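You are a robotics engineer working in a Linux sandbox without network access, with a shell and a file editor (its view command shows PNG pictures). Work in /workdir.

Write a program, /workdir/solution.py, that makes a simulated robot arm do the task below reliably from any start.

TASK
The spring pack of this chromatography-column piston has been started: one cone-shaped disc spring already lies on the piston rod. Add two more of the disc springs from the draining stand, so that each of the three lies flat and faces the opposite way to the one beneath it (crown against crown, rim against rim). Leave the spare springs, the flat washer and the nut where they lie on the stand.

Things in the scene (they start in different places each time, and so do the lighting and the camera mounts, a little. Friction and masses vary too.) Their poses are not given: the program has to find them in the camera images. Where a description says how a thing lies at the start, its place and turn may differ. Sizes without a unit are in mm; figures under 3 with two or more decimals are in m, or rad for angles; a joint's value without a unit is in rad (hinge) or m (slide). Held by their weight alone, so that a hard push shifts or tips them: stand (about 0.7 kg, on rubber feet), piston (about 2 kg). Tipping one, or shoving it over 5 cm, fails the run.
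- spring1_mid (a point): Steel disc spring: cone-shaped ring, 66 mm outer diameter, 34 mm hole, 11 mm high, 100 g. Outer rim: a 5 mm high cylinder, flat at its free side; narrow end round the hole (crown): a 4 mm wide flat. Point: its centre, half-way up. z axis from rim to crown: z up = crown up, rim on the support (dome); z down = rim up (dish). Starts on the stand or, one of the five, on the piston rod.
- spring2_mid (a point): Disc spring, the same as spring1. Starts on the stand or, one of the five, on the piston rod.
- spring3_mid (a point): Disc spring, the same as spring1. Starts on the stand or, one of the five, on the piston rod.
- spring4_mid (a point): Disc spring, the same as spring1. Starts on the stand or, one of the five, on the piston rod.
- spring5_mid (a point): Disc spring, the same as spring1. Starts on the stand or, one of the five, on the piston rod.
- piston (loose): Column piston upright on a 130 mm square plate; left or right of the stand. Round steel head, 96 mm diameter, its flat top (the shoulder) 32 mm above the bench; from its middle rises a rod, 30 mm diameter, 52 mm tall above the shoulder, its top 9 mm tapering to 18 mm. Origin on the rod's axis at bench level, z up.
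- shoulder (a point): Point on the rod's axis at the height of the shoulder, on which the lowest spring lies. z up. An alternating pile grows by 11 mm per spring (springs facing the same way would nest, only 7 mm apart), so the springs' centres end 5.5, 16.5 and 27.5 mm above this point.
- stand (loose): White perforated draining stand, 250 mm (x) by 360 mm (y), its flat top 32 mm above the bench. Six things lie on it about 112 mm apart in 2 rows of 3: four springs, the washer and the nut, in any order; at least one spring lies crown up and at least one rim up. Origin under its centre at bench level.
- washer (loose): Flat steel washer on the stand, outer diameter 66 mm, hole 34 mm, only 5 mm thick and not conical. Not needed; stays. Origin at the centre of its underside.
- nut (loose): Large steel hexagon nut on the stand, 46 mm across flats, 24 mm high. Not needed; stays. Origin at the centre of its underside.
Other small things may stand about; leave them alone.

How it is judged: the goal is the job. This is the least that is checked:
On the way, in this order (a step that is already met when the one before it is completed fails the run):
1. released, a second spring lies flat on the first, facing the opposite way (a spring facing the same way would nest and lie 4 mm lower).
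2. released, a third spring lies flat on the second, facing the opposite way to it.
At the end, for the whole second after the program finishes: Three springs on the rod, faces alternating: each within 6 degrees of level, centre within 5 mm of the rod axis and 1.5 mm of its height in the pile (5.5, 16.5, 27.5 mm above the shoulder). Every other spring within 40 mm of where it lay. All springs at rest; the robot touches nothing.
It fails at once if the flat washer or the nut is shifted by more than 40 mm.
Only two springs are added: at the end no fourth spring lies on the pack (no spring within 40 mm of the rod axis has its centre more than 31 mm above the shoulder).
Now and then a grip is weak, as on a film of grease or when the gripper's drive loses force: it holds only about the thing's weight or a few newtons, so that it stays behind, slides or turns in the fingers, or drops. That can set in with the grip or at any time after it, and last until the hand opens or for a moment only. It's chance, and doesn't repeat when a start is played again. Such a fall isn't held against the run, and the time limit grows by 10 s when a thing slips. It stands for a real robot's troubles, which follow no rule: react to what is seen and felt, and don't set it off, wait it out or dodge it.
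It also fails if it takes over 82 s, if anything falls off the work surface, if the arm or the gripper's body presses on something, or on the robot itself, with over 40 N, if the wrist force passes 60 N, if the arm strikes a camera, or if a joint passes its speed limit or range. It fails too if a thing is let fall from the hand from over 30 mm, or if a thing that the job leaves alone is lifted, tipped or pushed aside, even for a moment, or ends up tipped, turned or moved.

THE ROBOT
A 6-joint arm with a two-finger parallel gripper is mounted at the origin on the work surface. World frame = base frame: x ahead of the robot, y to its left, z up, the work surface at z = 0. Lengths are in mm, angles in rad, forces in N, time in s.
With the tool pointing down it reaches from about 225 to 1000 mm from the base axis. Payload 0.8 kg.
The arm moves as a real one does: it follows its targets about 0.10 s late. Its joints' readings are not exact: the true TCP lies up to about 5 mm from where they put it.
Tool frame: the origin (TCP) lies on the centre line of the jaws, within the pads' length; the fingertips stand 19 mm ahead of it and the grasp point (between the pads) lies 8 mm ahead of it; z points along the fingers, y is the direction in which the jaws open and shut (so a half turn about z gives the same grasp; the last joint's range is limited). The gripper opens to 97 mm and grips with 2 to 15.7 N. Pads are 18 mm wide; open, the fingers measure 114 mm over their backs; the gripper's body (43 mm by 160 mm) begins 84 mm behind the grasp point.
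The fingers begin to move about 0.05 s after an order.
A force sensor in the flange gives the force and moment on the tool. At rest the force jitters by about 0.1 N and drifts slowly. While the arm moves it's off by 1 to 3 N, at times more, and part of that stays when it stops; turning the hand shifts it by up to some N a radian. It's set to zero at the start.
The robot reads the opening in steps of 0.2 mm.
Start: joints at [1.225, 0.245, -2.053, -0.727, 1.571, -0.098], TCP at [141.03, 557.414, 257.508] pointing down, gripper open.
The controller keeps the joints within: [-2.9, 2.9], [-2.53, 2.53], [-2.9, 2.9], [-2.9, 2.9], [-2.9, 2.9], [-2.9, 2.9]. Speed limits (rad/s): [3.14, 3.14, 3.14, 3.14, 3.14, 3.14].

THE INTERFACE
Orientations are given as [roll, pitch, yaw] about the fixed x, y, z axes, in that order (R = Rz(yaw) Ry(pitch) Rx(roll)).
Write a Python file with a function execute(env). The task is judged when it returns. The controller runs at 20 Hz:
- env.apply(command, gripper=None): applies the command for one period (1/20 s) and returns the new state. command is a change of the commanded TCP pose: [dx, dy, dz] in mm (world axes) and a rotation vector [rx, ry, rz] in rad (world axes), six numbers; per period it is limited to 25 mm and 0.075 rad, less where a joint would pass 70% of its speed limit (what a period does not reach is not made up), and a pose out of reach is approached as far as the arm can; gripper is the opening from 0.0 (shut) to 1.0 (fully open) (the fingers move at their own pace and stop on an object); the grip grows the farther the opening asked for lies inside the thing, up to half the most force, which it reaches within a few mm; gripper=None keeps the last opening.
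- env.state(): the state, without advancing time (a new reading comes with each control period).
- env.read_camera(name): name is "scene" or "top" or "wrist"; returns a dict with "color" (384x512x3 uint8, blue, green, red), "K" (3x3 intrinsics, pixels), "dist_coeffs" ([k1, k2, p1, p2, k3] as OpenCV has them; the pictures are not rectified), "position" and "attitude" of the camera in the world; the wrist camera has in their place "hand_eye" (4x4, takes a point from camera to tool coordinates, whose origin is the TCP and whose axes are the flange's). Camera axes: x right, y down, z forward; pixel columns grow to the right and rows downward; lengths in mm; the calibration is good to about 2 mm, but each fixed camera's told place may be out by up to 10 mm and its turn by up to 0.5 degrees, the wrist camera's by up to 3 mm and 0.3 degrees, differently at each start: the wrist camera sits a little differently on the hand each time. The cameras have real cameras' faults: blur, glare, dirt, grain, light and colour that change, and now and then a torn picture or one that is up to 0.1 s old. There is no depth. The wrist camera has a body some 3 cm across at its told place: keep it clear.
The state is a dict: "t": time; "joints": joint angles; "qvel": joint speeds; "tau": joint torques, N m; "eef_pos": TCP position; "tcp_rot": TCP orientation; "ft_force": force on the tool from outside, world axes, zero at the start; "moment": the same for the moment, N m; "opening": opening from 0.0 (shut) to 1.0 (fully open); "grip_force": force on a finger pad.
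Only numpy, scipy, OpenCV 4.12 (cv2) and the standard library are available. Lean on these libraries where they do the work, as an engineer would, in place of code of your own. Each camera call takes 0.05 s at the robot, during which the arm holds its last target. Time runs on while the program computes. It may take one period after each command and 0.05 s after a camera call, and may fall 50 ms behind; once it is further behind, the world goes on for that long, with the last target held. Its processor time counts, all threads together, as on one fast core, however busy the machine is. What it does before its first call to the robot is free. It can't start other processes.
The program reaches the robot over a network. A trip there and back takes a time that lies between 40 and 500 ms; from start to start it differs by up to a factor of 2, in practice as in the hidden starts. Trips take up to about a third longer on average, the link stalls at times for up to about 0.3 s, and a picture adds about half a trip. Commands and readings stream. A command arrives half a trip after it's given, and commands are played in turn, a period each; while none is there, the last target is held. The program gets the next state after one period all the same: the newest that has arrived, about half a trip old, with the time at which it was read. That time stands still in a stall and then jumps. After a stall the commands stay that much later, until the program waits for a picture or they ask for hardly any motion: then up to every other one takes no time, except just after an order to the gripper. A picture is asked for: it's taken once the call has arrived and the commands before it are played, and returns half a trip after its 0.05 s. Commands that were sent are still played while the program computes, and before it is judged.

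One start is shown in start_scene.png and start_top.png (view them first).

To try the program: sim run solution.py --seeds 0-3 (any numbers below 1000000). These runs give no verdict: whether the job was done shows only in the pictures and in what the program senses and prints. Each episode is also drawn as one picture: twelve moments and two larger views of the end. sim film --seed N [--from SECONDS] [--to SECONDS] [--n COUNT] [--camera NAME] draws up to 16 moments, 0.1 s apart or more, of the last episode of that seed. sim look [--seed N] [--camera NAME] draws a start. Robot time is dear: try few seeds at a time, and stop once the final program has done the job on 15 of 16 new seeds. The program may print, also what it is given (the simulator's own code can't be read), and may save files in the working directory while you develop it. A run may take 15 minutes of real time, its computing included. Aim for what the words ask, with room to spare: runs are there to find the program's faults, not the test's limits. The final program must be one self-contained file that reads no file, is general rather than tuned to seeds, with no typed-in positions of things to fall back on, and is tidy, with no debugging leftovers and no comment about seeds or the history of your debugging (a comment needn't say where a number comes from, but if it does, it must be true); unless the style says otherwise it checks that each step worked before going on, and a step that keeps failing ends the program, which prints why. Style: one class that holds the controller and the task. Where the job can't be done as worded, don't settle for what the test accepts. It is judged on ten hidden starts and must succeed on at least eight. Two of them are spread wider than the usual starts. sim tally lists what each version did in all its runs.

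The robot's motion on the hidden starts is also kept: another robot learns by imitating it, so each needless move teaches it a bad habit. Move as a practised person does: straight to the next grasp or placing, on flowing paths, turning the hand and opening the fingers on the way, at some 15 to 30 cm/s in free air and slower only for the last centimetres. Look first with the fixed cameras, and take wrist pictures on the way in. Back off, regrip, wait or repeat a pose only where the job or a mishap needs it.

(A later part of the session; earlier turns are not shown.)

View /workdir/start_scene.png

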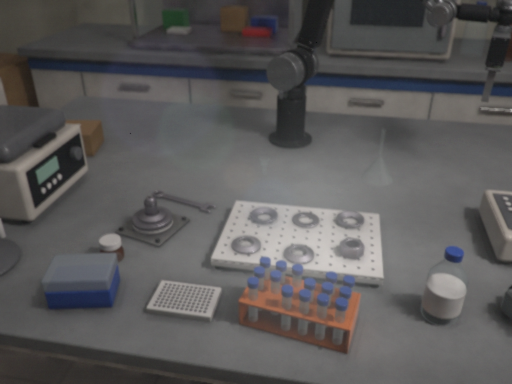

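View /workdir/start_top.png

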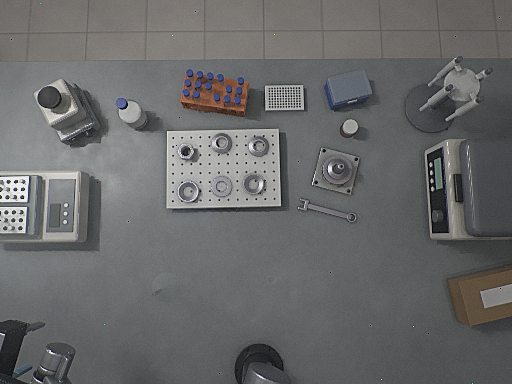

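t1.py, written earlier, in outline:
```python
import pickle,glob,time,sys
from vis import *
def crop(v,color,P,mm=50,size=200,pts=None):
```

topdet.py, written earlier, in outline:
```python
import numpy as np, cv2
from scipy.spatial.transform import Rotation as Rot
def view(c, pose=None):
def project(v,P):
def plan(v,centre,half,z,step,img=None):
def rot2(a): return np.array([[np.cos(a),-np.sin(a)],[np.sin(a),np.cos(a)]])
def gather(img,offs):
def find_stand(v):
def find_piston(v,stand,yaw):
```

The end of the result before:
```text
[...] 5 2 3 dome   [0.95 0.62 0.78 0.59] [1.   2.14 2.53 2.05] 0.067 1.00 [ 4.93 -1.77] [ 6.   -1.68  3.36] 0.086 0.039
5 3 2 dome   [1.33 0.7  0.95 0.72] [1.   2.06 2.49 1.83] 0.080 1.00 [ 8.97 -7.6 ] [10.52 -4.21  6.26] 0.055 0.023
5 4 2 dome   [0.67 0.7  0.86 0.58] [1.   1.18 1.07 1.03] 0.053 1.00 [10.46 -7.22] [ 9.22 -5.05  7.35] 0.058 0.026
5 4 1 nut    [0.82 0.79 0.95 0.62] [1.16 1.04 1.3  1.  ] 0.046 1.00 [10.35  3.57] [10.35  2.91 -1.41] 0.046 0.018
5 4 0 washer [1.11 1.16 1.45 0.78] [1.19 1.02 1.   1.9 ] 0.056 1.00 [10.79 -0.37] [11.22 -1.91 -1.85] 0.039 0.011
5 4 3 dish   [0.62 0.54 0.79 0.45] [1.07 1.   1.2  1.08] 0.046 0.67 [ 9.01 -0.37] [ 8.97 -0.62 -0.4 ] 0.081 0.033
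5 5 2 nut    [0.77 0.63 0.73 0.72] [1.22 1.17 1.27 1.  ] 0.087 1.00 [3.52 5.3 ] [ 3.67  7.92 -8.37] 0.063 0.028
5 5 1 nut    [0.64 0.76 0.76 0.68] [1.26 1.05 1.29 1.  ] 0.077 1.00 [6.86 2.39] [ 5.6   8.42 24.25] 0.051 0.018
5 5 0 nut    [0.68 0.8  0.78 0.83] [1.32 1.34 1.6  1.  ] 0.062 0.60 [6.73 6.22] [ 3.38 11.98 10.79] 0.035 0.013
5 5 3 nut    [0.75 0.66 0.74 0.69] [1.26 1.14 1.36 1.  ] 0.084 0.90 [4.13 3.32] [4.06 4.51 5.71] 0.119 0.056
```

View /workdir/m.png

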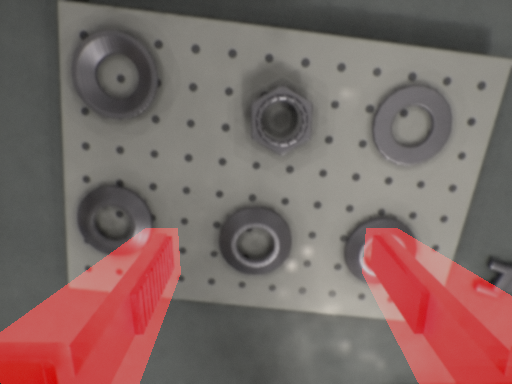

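```bash
cd /workdir; cat > t2.py <<'E'
from t1 import *
ims=[]
for i,j,k,kind in [(0,0,3,'dome'),(1,5,3,'dome'),(2,2,3,'dome'),(5,2,3,'dome'),(0,5,2,'dish'),(2,3,2,'dish'),(3,5,2,'dish'),(4,3,2,'dish'),(0,1,2,'dome'),(5,3,2,'dome'),(2,5,1,'dish'),(5,1,1,'dish')]:
    d=D[i]; v=wrist_view(*d['w'][k]); p=fit_part(v,kind,np.r_[d['it'][j],32],20)
    ims.append(crop(v,d['w'][k][0]['color'],p.origin+[0,0,5],42,440,edgepts(v,p)))
cv2.imwrite('m.png',np.vstack([np.hstack(ims[i:i+4]) for i in (0,4,8)]))
E
python3 t2.py
```

View /workdir/m.png

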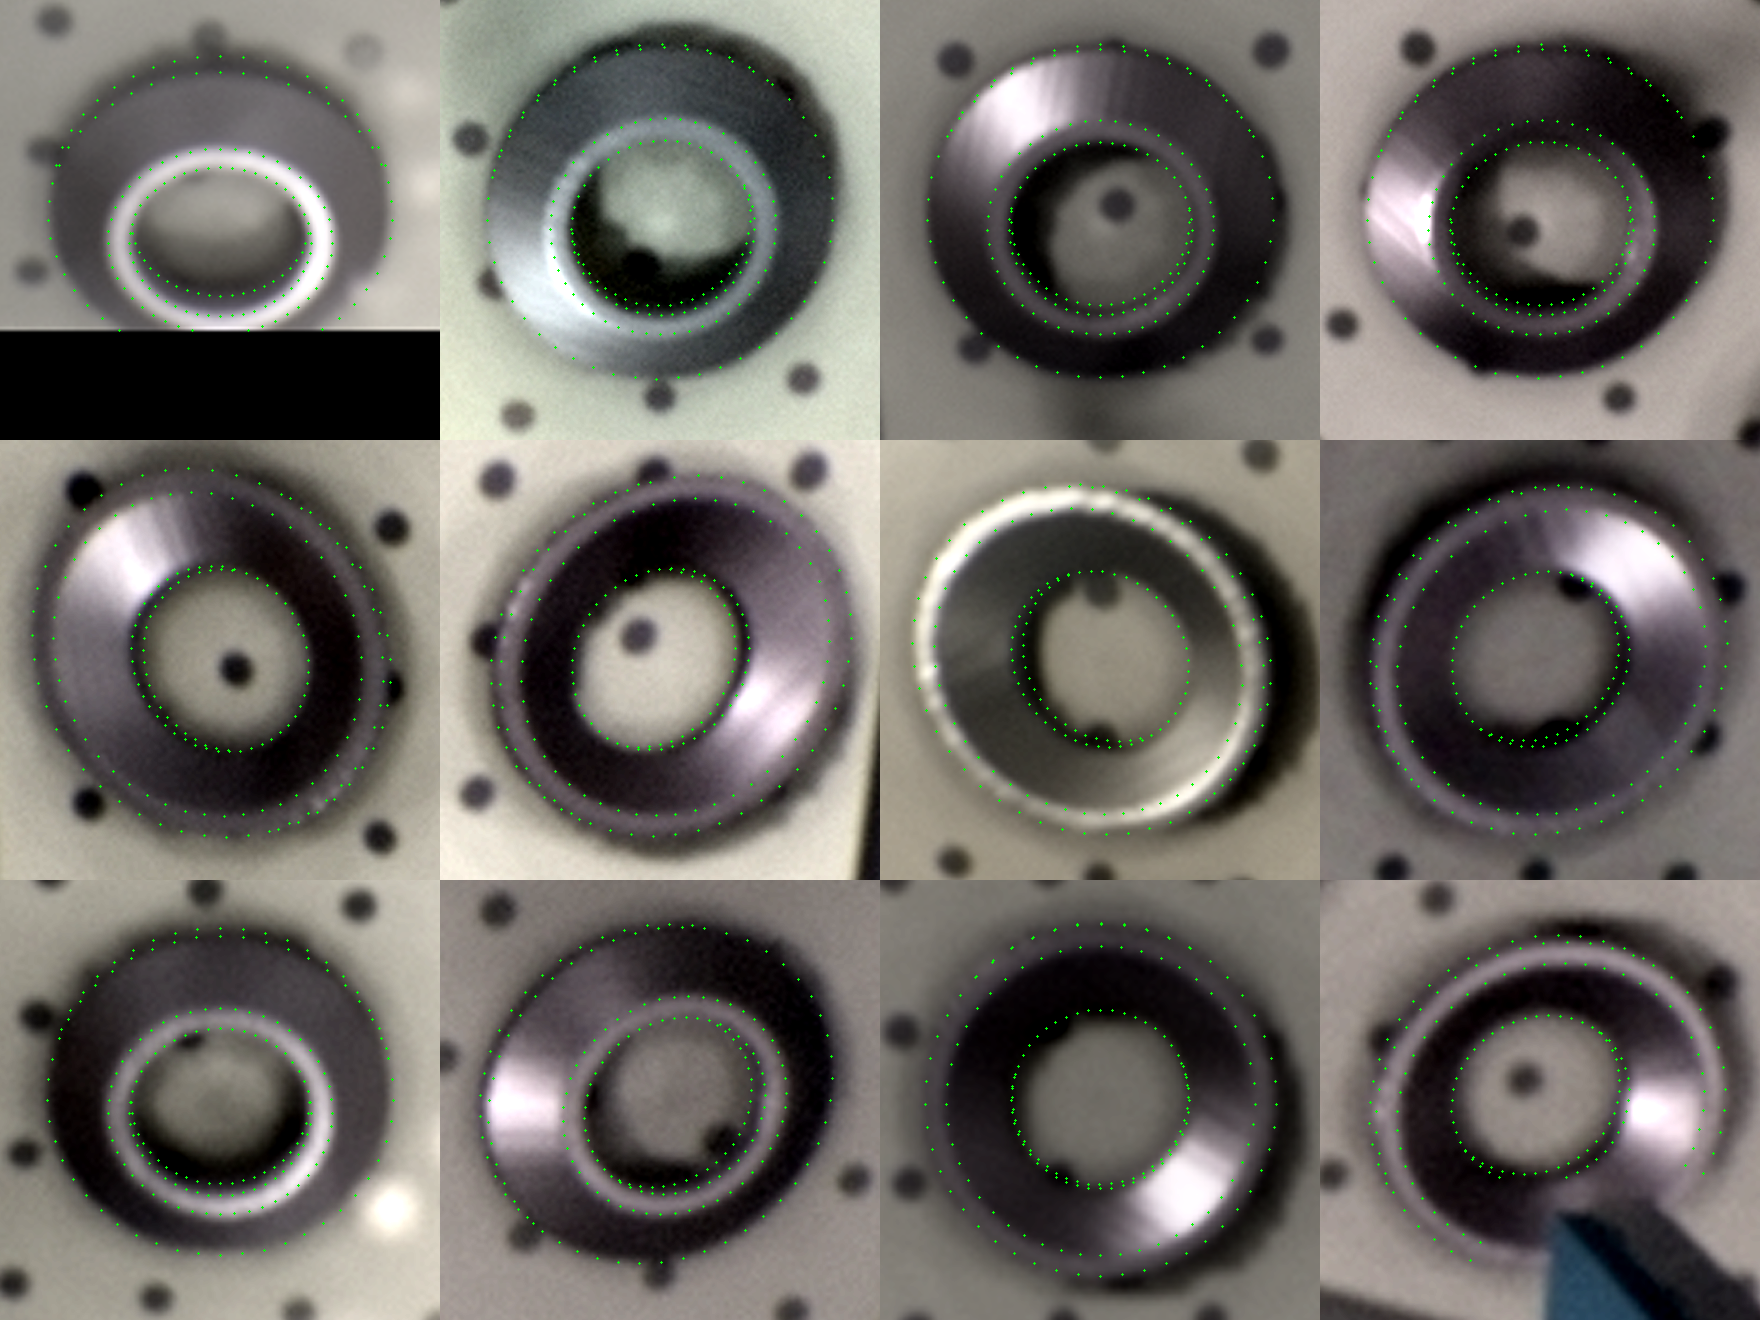

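```bash
cd /workdir; cat >> vis.py <<'E'


def plan_view(view, centre, half, height, step):
    """The picture's log brightness as seen from straight above on a level plane, and each cell's x, y."""
    xs, ys = (c + np.arange(-h, h + step / 2, step) for c, h in zip(centre, half))
    cell_to_ray = view.R.T @ np.c_[(0, step, 0), (step, 0, 0), np.array([xs[0], ys[0], height]) - view.p]
    maps = cv2.initUndistortRectifyMap(view.K, view.dist, np.linalg.inv(cell_to_ray), np.eye(3),
                                       (len(ys), len(xs)), cv2.CV_32FC1)
    image = cv2.remap(view.grey, *maps, cv2.INTER_LINEAR, borderMode=cv2.BORDER_REPLICATE)
    usable = cv2.remap(view.usable, *maps, cv2.INTER_NEAREST) > 0
    return np.log(image + 10), usable, np.dstack(np.meshgrid(xs, ys, indexing="ij"))


def dark_spots(image, size):
    """How much darker than its surroundings each cell is, for spots under size cells across."""
    return cv2.morphologyEx(cv2.GaussianBlur(image, (0, 0), size / 9), cv2.MORPH_BLACKHAT,
                            cv2.getStructuringElement(cv2.MORPH_ELLIPSE, (size, size)))

HOLE_PITCH=30.
def stand_height(view, stand, yaw, parts):
    """Height of the stand's top in the camera's own terms, from the apparent pitch of its holes, or None."""
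    image, usable, xy = plan_view(view, stand, (200, 230), STAND_TOP, 1.0)
    free = cv2.erode(usable.astype(np.uint8), np.ones((13, 13))) > 0
    count, _, stats, centres = cv2.connectedComponentsWithStats((dark_spots(image, 13) > 0.15).astype(np.uint8))
    cells = np.rint(centres[1:]).astype(int)
    holes = xy[0, 0] + centres[1:, ::-1]
    local = (holes - stand) @ turn(yaw)
    good = free[cells[:, 1], cells[:, 0]] & (np.abs(local) < STAND_HALF).all(1)
    good &= (stats[1:, 4] > 12) & (stats[1:, 2:4].max(1) < 12) & (np.abs(stats[1:, 2] - stats[1:, 3]) < 3)
    good &= np.linalg.norm(holes[:, None] - parts, axis=2).min(1) > 42
    local = local[good]
    if len(local) < 8:
        return None
    gaps = (local[:, None] - local).reshape(-1, 2) @ (1, 1j)
    factor = 1.0
    for longest in (1.5, 4.0, 12.0):
        steps = np.round(gaps / factor / HOLE_PITCH) * HOLE_PITCH
        use = (np.abs(steps) < longest * HOLE_PITCH) & (np.abs(gaps - factor * steps) < (4 if longest < 2 else 2))
        factor = np.vdot(steps[use], gaps[use]) / np.vdot(steps[use], steps[use])
    return view.p[2] - (view.p[2] - STAND_TOP) / abs(factor),len(local)
E
cat > t3.py <<'E'
from t1 import *
for d in D:
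    t=time.time()
    print([np.round(stand_height(wrist_view(*d['w'][k]),d['st'],d['yaw'],d['it']) or 0,1).tolist() for k in range(4)],(time.time()-t)/4)
import topdet
def model(a,pt=10,hw=65,b=52,br=4.5,bz=10,head=48,tip=9,hole=4):
    P=[];T=[]; R=Rotation.from_euler('z',a).as_matrix();G=[]
    for k in range(4):
        Q=R@Rotation.from_euler('z',k*np.pi/2).as_matrix(); s=np.linspace(-60,60,16)
        P.append(np.c_[np.full(16,hw),s,np.full(16,pt)]@Q.T); T.append(np.tile(Q[:,1],(16,1)))
        p,t=circle(br,bz,12); P.append(p+Q@[b,b,0]); T.append(t)
    for r,z,n in ((head,32,48),(tip,84,20),(hole,84,20)):
        p,t=circle(r,z,n); P.append(p); T.append(t)
    return np.vstack(P),np.vstack(T)
def fit(v,o,a,reach,**kw):
    for s in (reach,0,0):
        P,T=model(a,**kw); ok=unhidden(v,P+o,[(PISTON,o,np.eye(3))]); sight=(o+[0,0,32]-v.p); sight/=sight[2]
        m,sc=align(v,(P+o)[ok],T[ok],[np.eye(3)[0],np.eye(3)[1],sight,np.cross(UP,P[ok])],s)
        o=o+[m[0],m[1],0]+m[2]*sight; a+=m[3]
    return o,a,sc
F=[];ims=[]
for d in D:
    a=topdet.find_piston(topdet.view(d['top']),d['st'],d['yaw'])[2]
    for k in (1,4,5):
        v=wrist_view(*d['w'][k]); o,a2,sc=fit(v,np.r_[d['pi'],0],a,22); print(k,o,a2,sc); F.append((v,o,a2))
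        if k!=4: ims.append(crop(v,d['w'][k][0]['color'],o+[0,0,25],85,440,model(a2)[0]+o))
cv2.imwrite('m.png',np.vstack([np.hstack(ims[i:i+4]) for i in (0,4,8)]))
kw=dict(pt=10,hw=65,b=52,br=4.5,bz=10,tip=9,hole=4)
for rep in range(2):
  for n,vals in dict(pt=[6,8,10,12],b=[51,52,53,54],bz=[8,10,12,14,16],br=[4,4.5,5,5.5,6],hole=[3,3.5,4,4.5,5],tip=[8,9,10]).items():
    sc=[np.mean([fit(v,o,a,0,**{**kw,n:x})[2] for v,o,a in F]) for x in vals]; kw[n]=vals[np.argmax(sc)]; print(n,vals,np.round(sc,3).tolist())
for v,o,a in F: print(fit(v,o,a,0,**kw))
E
OMP_NUM_THREADS=1 python3 t3.py
```

View /workdir/m.png

```text
[[20.0, 49.0], [19.9, 53.0], [22.9, 44.0], [26.3, 20.0]] 0.03484165668487549
[[22.4, 31.0], [22.6, 37.0], [26.0, 48.0], [28.1, 18.0]] 0.0306052565574646
[[23.2, 49.0], [22.9, 55.0], [26.7, 52.0], [29.0, 22.0]] 0.03189569711685181
[[21.7, 45.0], [20.8, 47.0], [24.8, 43.0], [27.8, 13.0]] 0.03179275989532471
[[24.9, 44.0], [24.6, 53.0], [28.0, 49.0], [30.8, 19.0]] 0.03025197982788086
[[21.6, 32.0], [21.7, 43.0], [24.8, 43.0], [27.2, 20.0]] 0.02708035707473755
1 [ 481.41 -171.9     4.79] 1.252825247820613 1.0247904
4 [ 476.36 -176.7    -1.6 ] 1.2539586672929617 1.1499294
5 [ 473.88 -175.8    -3.83] 1.2508855771547687 0.98810005
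1 [513.89 208.79   4.72] 1.497431775418643 1.0428255
4 [514.   211.53  -0.43] 1.480673180727106 0.9589734
5 [512.08 211.18  -2.79] 1.4840582517634175 0.908987
1 [508.66 238.37  10.85] 1.2375403822213151 1.0084777
4 [505.94 243.44   0.02] 1.2392204797710114 0.8854205
5 [504.55 242.45   2.63] 1.2320892073632213 0.90000355
1 [ 556.69 -134.97    1.86] 1.1205324954930072 0.89061356
4 [ 555.3  -135.82    5.2 ] 1.1319493494044703 0.9643366
5 [ 552.25 -135.36    0.25] 1.1229964725286186 0.92677677
1 [ 583.35 -207.11   14.01] 1.4064765675892548 0.90495974
4 [ 578.4  -213.41    3.04] 1.4044034619180346 0.9571383
5 [ 576.97 -212.53    1.74] 1.4020454137465106 0.8515816
1 [479.8  153.09   3.96] 1.1139825908084415 1.3817685
4 [479.16 157.77   4.48] 1.1159937815323824 0.99182594
5 [474.33 157.05  -2.21] 1.1139606627183691 0.9696987
pt [6, 8, 10, 12] [1.0570000410079956, 1.024999976158142, 0.9860000014305115, 0.9490000009536743]
b [51, 52, 53, 54] [0.9929999709129333, 1.0570000410079956, 1.128999948501587, 1.187999963760376]
bz [8, 10, 12, 14, 16] [1.187999963760376, 1.187999963760376, 1.1729999780654907, 1.1399999856948853, 1.093000054359436]
br [4, 4.5, 5, 5.5, 6] [1.149999976158142, 1.187999963760376, 1.215999960899353, 1.2309999465942383, 1.2309999465942383]
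hole [3, 3.5, 4, 4.5, 5] [1.2209999561309814, 1.2330000400543213, 1.2309999465942383, 1.2109999656677246, 1.180999994277954]
tip [8, 9, 10] [1.2309999465942383, 1.2330000400543213, 1.222000002861023]
pt [6, 8, 10, 12] [1.2330000400543213, 1.2009999752044678, 1.1460000276565552, 1.1009999513626099]
b [51, 52, 53, 54] [1.0180000066757202, 1.0959999561309814, 1.1759999990463257, 1.2330000400543213]
bz [8, 10, 12, 14, 16] [1.2309999465942383, 1.2330000400543213, 1.1970000267028809, 1.1419999599456787, 1.0870000123977661]
br [4, 4.5, 5, 5.5, 6] [1.152999997138977, 1.190000057220459, 1.218000054359436, 1.2339999675750732, 1.2330000400543213]
hole [3, 3.5, 4, 4.5, 5] [1.222000002861023, 1.2339999675750732, 1.2309999465942383, 1.2109999656677246, 1.1820000410079956]
tip [8, 9, 10] [1.2309999465942383, 1.2339999675750732, 1.2209999561309814]
(array([ 479.83, -175.16,    0.37]), np.float64(1.2513606621247257), np.float32(1.1341475))
(array([ 476.93, -176.67,    0.36]), np.float64(1.2526070185798077), np.float32(1.487478))
(array([ 474.39, -175.69,   -1.4 ]), np.float64(1.2541609409826386), np.float32(1.2794564))
(array([513.67, 210.21,   3.22]), np.float64(1.4889099489942077), np.float32(1.2703165))
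(array([514.48, 211.31,   2.33]), np.float64(1.4870531390383988), np.float32(1.2535858))
(array([512.75, 210.67,   2.29]), np.float64(1.487977808791883), np.float32(1.1649075))
(array([506.91, 241.52,   5.25]), np.float64(1.2340955687587016), np.float32(1.0837765))
(array([506.16, 243.17,   0.43]), np.float64(1.2377539543489575), np.float32(1.1728902))
(array([504.86, 242.96,   1.29]), np.float64(1.237394318554789), np.float32(1.07917))
(array([ 556.27, -136.43,    1.26]), np.float64(1.1239702839400407), np.float32(1.1305373))
(array([ 554.85, -136.21,    1.94]), np.float64(1.1279319860179216), np.float32(1.1960799))
(array([ 552.49, -135.68,    0.71]), np.float64(1.1281951795775766), np.float32(1.1611857))
(array([ 581.81, -212.27,    5.65]), np.float64(1.402942229825375), np.float32(1.0974001))
(array([ 579.19, -213.32,    5.57]), np.float64(1.4059960066225445), np.float32(1.315351))
(array([ 578.06, -212.85,    5.46]), np.float64(1.403268765925684), np.float32(1.227477))
(array([477.41, 156.53,  -0.46]), np.float64(1.1269873950213016), np.float32(1.6304841))
(array([478.8 , 158.12,   0.16]), np.float64(1.1185781887031534), np.float32(1.2823573))
(array([474.9 , 157.6 ,  -1.97]), np.float64(1.1191767565312094), np.float32(1.2418927))
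```

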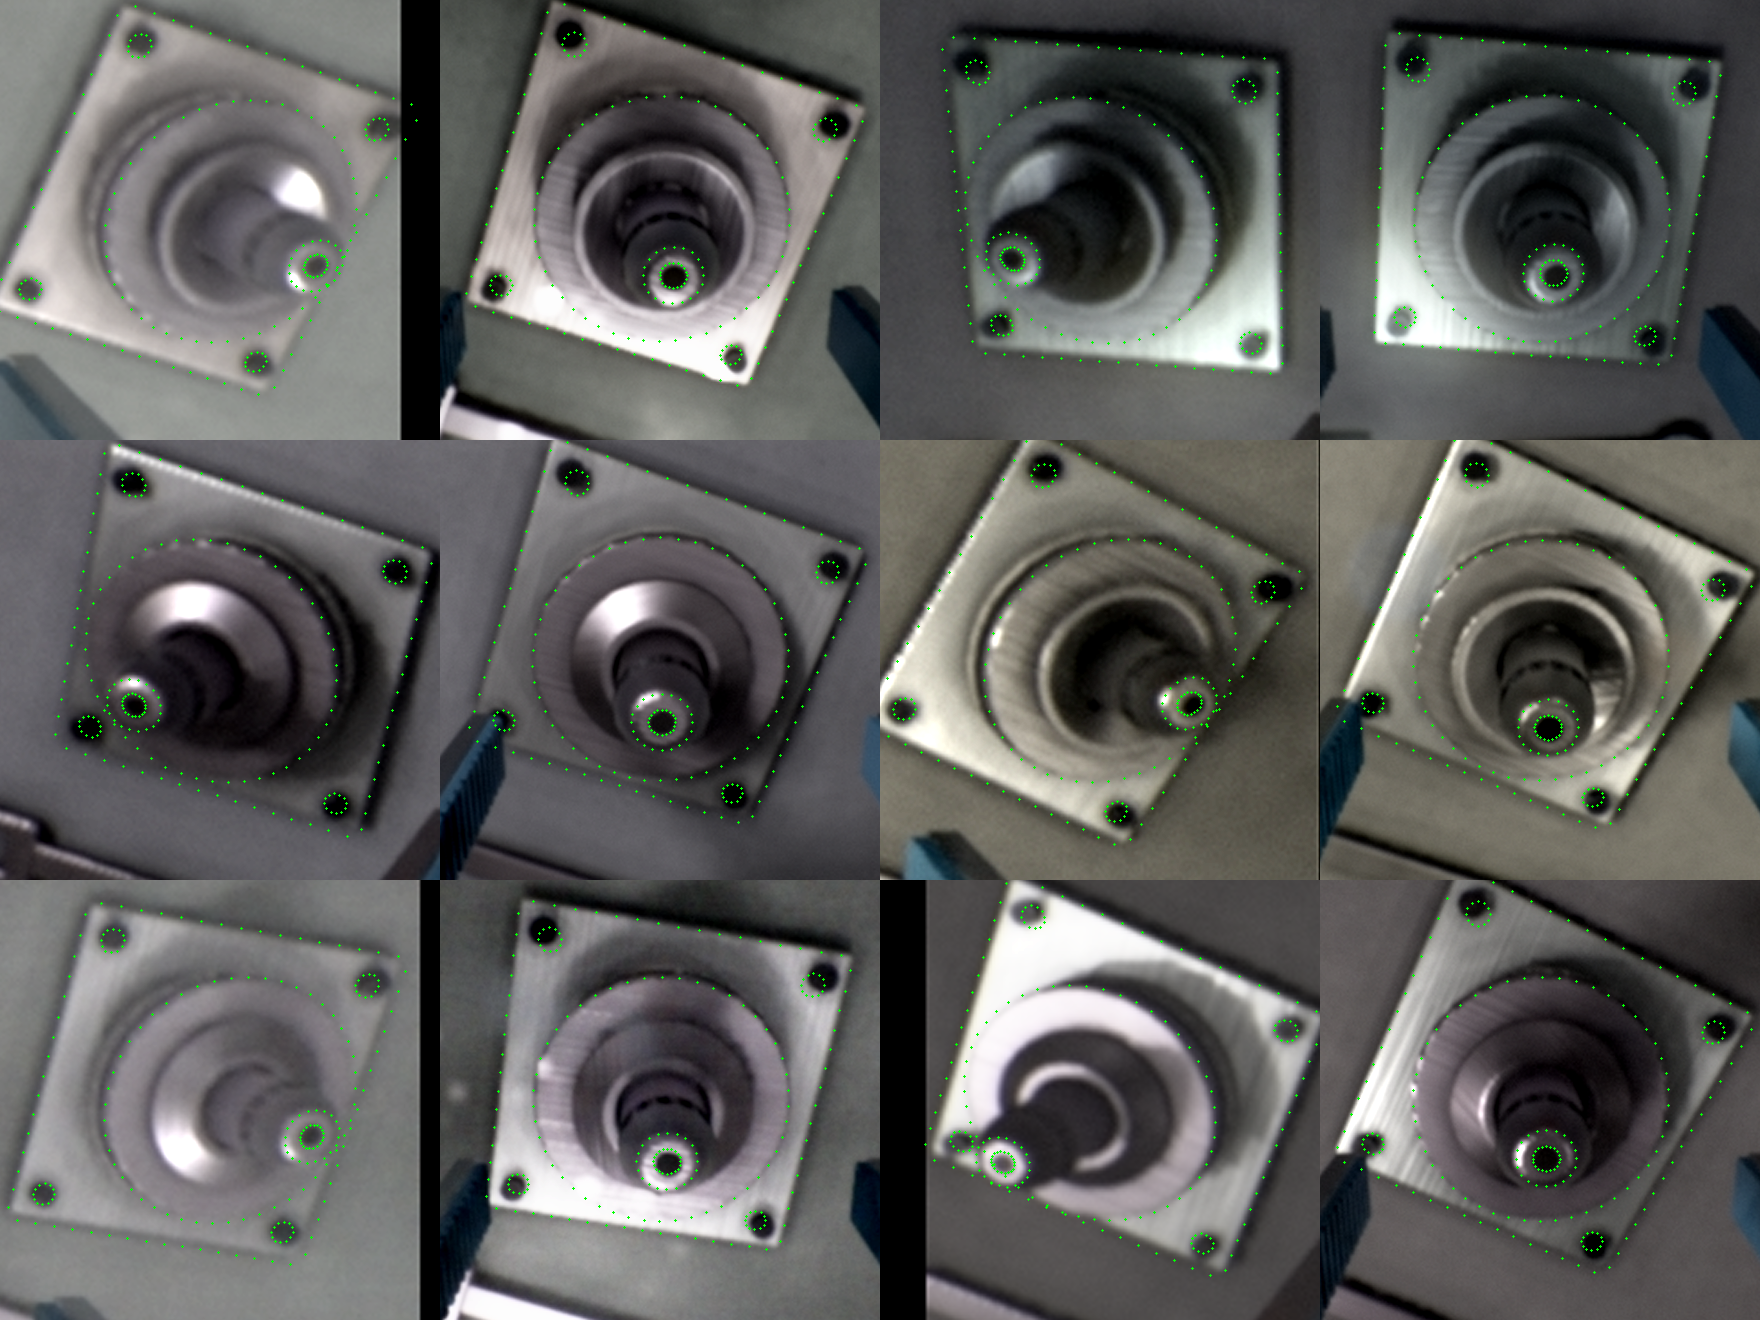

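```bash
cd /workdir; sed -i 's/^kw=dict(pt=10.*/kw=dict(pt=6,hw=65,b=54,br=5.5,bz=9,tip=9,hole=3.5)/; s/pt=\[6,8,10,12\],b=\[51,52,53,54\],bz=\[8,10,12,14,16\]/pt=[3,4,5,6,7,8],b=[53.5,54,54.5,55,55.5,56],bz=[6,7,8,9,10,11]/' t3.py; sed -i 's/HOLE_PITCH=30./HOLE_PITCH=29./' vis.py; OMP_NUM_THREADS=1 python3 t3.py | grep -v '^[145] '
cat > t4.py <<'E'
from t1 import *
for d in D:
  print(d['w'][0][0]['hand_eye'][:3,3], d['w'][0][0]['K'][0])
  for k in (1,2):
    view=wrist_view(*d['w'][k]);stand,yaw,parts=d['st'],d['yaw'],d['it']
    image, usable, xy = plan_view(view, stand, (200, 230), STAND_TOP, 1.0)
    free = cv2.erode(usable.astype(np.uint8), np.ones((13, 13))) > 0
    count, _, stats, centres = cv2.connectedComponentsWithStats((dark_spots(image, 13) > 0.15).astype(np.uint8))
    cells = np.rint(centres[1:]).astype(int)
    holes = xy[0, 0] + centres[1:, ::-1]
    local = (holes - stand) @ turn(yaw)
    good = free[cells[:, 1], cells[:, 0]] & (np.abs(local) < STAND_HALF).all(1)
    good &= (stats[1:, 4] > 12) & (stats[1:, 2:4].max(1) < 12) & (np.abs(stats[1:, 2] - stats[1:, 3]) < 3)
    good &= np.linalg.norm(holes[:, None] - parts, axis=2).min(1) > 42
    l=local[good]; g=(l[:,None]-l).reshape(-1,2); n=np.round(g/30); u=(np.abs(n).max(1)<4)&(np.abs(g-30*n).max(1)<5)
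    print(np.linalg.lstsq(n[u],g[u],rcond=None)[0].ravel())
E
python3 t4.py
```

```text
[[33.5, 49.0], [33.0, 53.0], [33.0, 44.0], [33.6, 20.0]] 0.04275643825531006
[[35.8, 31.0], [35.7, 37.0], [35.9, 48.0], [35.3, 18.0]] 0.03477555513381958
[[36.6, 49.0], [36.0, 55.0], [36.6, 52.0], [36.2, 22.0]] 0.035868704319000244
[[35.1, 45.0], [34.0, 47.0], [34.8, 43.0], [35.0, 13.0]] 0.03482741117477417
[[38.3, 44.0], [37.6, 53.0], [37.8, 49.0], [38.0, 19.0]] 0.03453874588012695
[[35.1, 32.0], [34.8, 43.0], [34.7, 43.0], [34.5, 20.0]] 0.03497380018234253
pt [3, 4, 5, 6, 7, 8] [1.2300000190734863, 1.2400000095367432, 1.2430000305175781, 1.2359999418258667, 1.2209999561309814, 1.1970000267028809]
b [53.5, 54, 54.5, 55, 55.5, 56] [1.2139999866485596, 1.2430000305175781, 1.253000020980835, 1.2380000352859497, 1.1990000009536743, 1.1460000276565552]
bz [6, 7, 8, 9, 10, 11] [1.2430000305175781, 1.2549999952316284, 1.2589999437332153, 1.253000020980835, 1.2389999628067017, 1.215999960899353]
br [4, 4.5, 5, 5.5, 6] [1.1710000038146973, 1.2120000123977661, 1.2430000305175781, 1.2589999437332153, 1.2580000162124634]
hole [3, 3.5, 4, 4.5, 5] [1.246999979019165, 1.2589999437332153, 1.25600004196167, 1.2350000143051147, 1.2009999752044678]
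tip [8, 9, 10] [1.2569999694824219, 1.2589999437332153, 1.2480000257492065]
pt [3, 4, 5, 6, 7, 8] [1.24399995803833, 1.2549999952316284, 1.2589999437332153, 1.253000020980835, 1.2369999885559082, 1.2139999866485596]
b [53.5, 54, 54.5, 55, 55.5, 56] [1.2070000171661377, 1.2400000095367432, 1.2589999437332153, 1.25, 1.215999960899353, 1.1670000553131104]
bz [6, 7, 8, 9, 10, 11] [1.2430000305175781, 1.2549999952316284, 1.2589999437332153, 1.253000020980835, 1.2389999628067017, 1.215999960899353]
br [4, 4.5, 5, 5.5, 6] [1.1710000038146973, 1.2120000123977661, 1.2430000305175781, 1.2589999437332153, 1.2580000162124634]
hole [3, 3.5, 4, 4.5, 5] [1.246999979019165, 1.2589999437332153, 1.25600004196167, 1.2350000143051147, 1.2009999752044678]
tip [8, 9, 10] [1.2569999694824219, 1.2589999437332153, 1.2480000257492065]
(array([ 479.52, -175.68,   -0.28]), np.float64(1.2510465327319897), np.float32(1.1320628))
(array([ 476.86, -176.64,    0.78]), np.float64(1.2511340648510396), np.float32(1.5400118))
(array([ 474.4 , -175.92,   -0.9 ]), np.float64(1.2520525560184783), np.float32(1.2998577))
(array([513.4 , 210.72,   2.5 ]), np.float64(1.4851119054215405), np.float32(1.2754622))
(array([514.41, 211.16,   2.76]), np.float64(1.4869527318840259), np.float32(1.3037583))
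(array([512.75, 210.68,   2.31]), np.float64(1.4866125113075093), np.float32(1.2345146))
(array([506.57, 242.56,   3.99]), np.float64(1.2375403822213151), np.float32(1.0735536))
(array([506.08, 243.08,   0.77]), np.float64(1.2377519028846413), np.float32(1.2078902))
(array([504.6 , 242.96,   2.18]), np.float64(1.2363885990001975), np.float32(1.1055663))
(array([ 556.29, -136.38,    1.81]), np.float64(1.1222546640918656), np.float32(1.1312654))
(array([ 554.39, -136.19,    2.28]), np.float64(1.1280254691334717), np.float32(1.2163423))
(array([ 552.27, -135.68,    0.71]), np.float64(1.1282995279155041), np.float32(1.1900948))
(array([ 581.13, -213.97,    3.05]), np.float64(1.4010243602034445), np.float32(1.0919722))
(array([ 578.46, -213.44,    4.73]), np.float64(1.4059995740216178), np.float32(1.3351444))
(array([ 577.79, -212.91,    5.48]), np.float64(1.4044070753561186), np.float32(1.2823418))
(array([476.78, 157.49,  -1.76]), np.float64(1.1365674671600359), np.float32(1.6402756))
(array([478.35, 157.78,   0.81]), np.float64(1.1211148254851429), np.float32(1.3260748))
(array([474.48, 157.4 ,  -1.97]), np.float64(1.1201963096298724), np.float32(1.2765651))
[  73.69   -7.23 -133.73] [345.92   0.   256.3 ]
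[29.02  0.18 -0.14 29.12]
[29.06  0.07 -0.17 29.12]
[  73.7    -7.23 -133.73] [345.92   0.   256.3 ]
[29.17  0.46 -0.53 29.3 ]
[29.32  0.52 -0.54 29.42]
[  73.7    -7.23 -133.74] [345.92   0.   256.3 ]
[29.26  0.23 -0.38 29.33]
[29.41  0.38 -0.37 29.48]
[  73.7    -7.23 -133.73] [345.92   0.   256.3 ]
[29.08  0.16 -0.07 29.18]
[29.2   0.06 -0.07 29.31]
[  73.7    -7.23 -133.74] [345.92   0.   256.3 ]
[29.33  0.7  -0.62 29.47]
[29.5   0.61 -0.63 29.6 ]
[  73.7    -7.23 -133.73] [345.92   0.   256.3 ]
[29.24  0.2  -0.39 29.23]
[29.25  0.33 -0.38 29.3 ]
```

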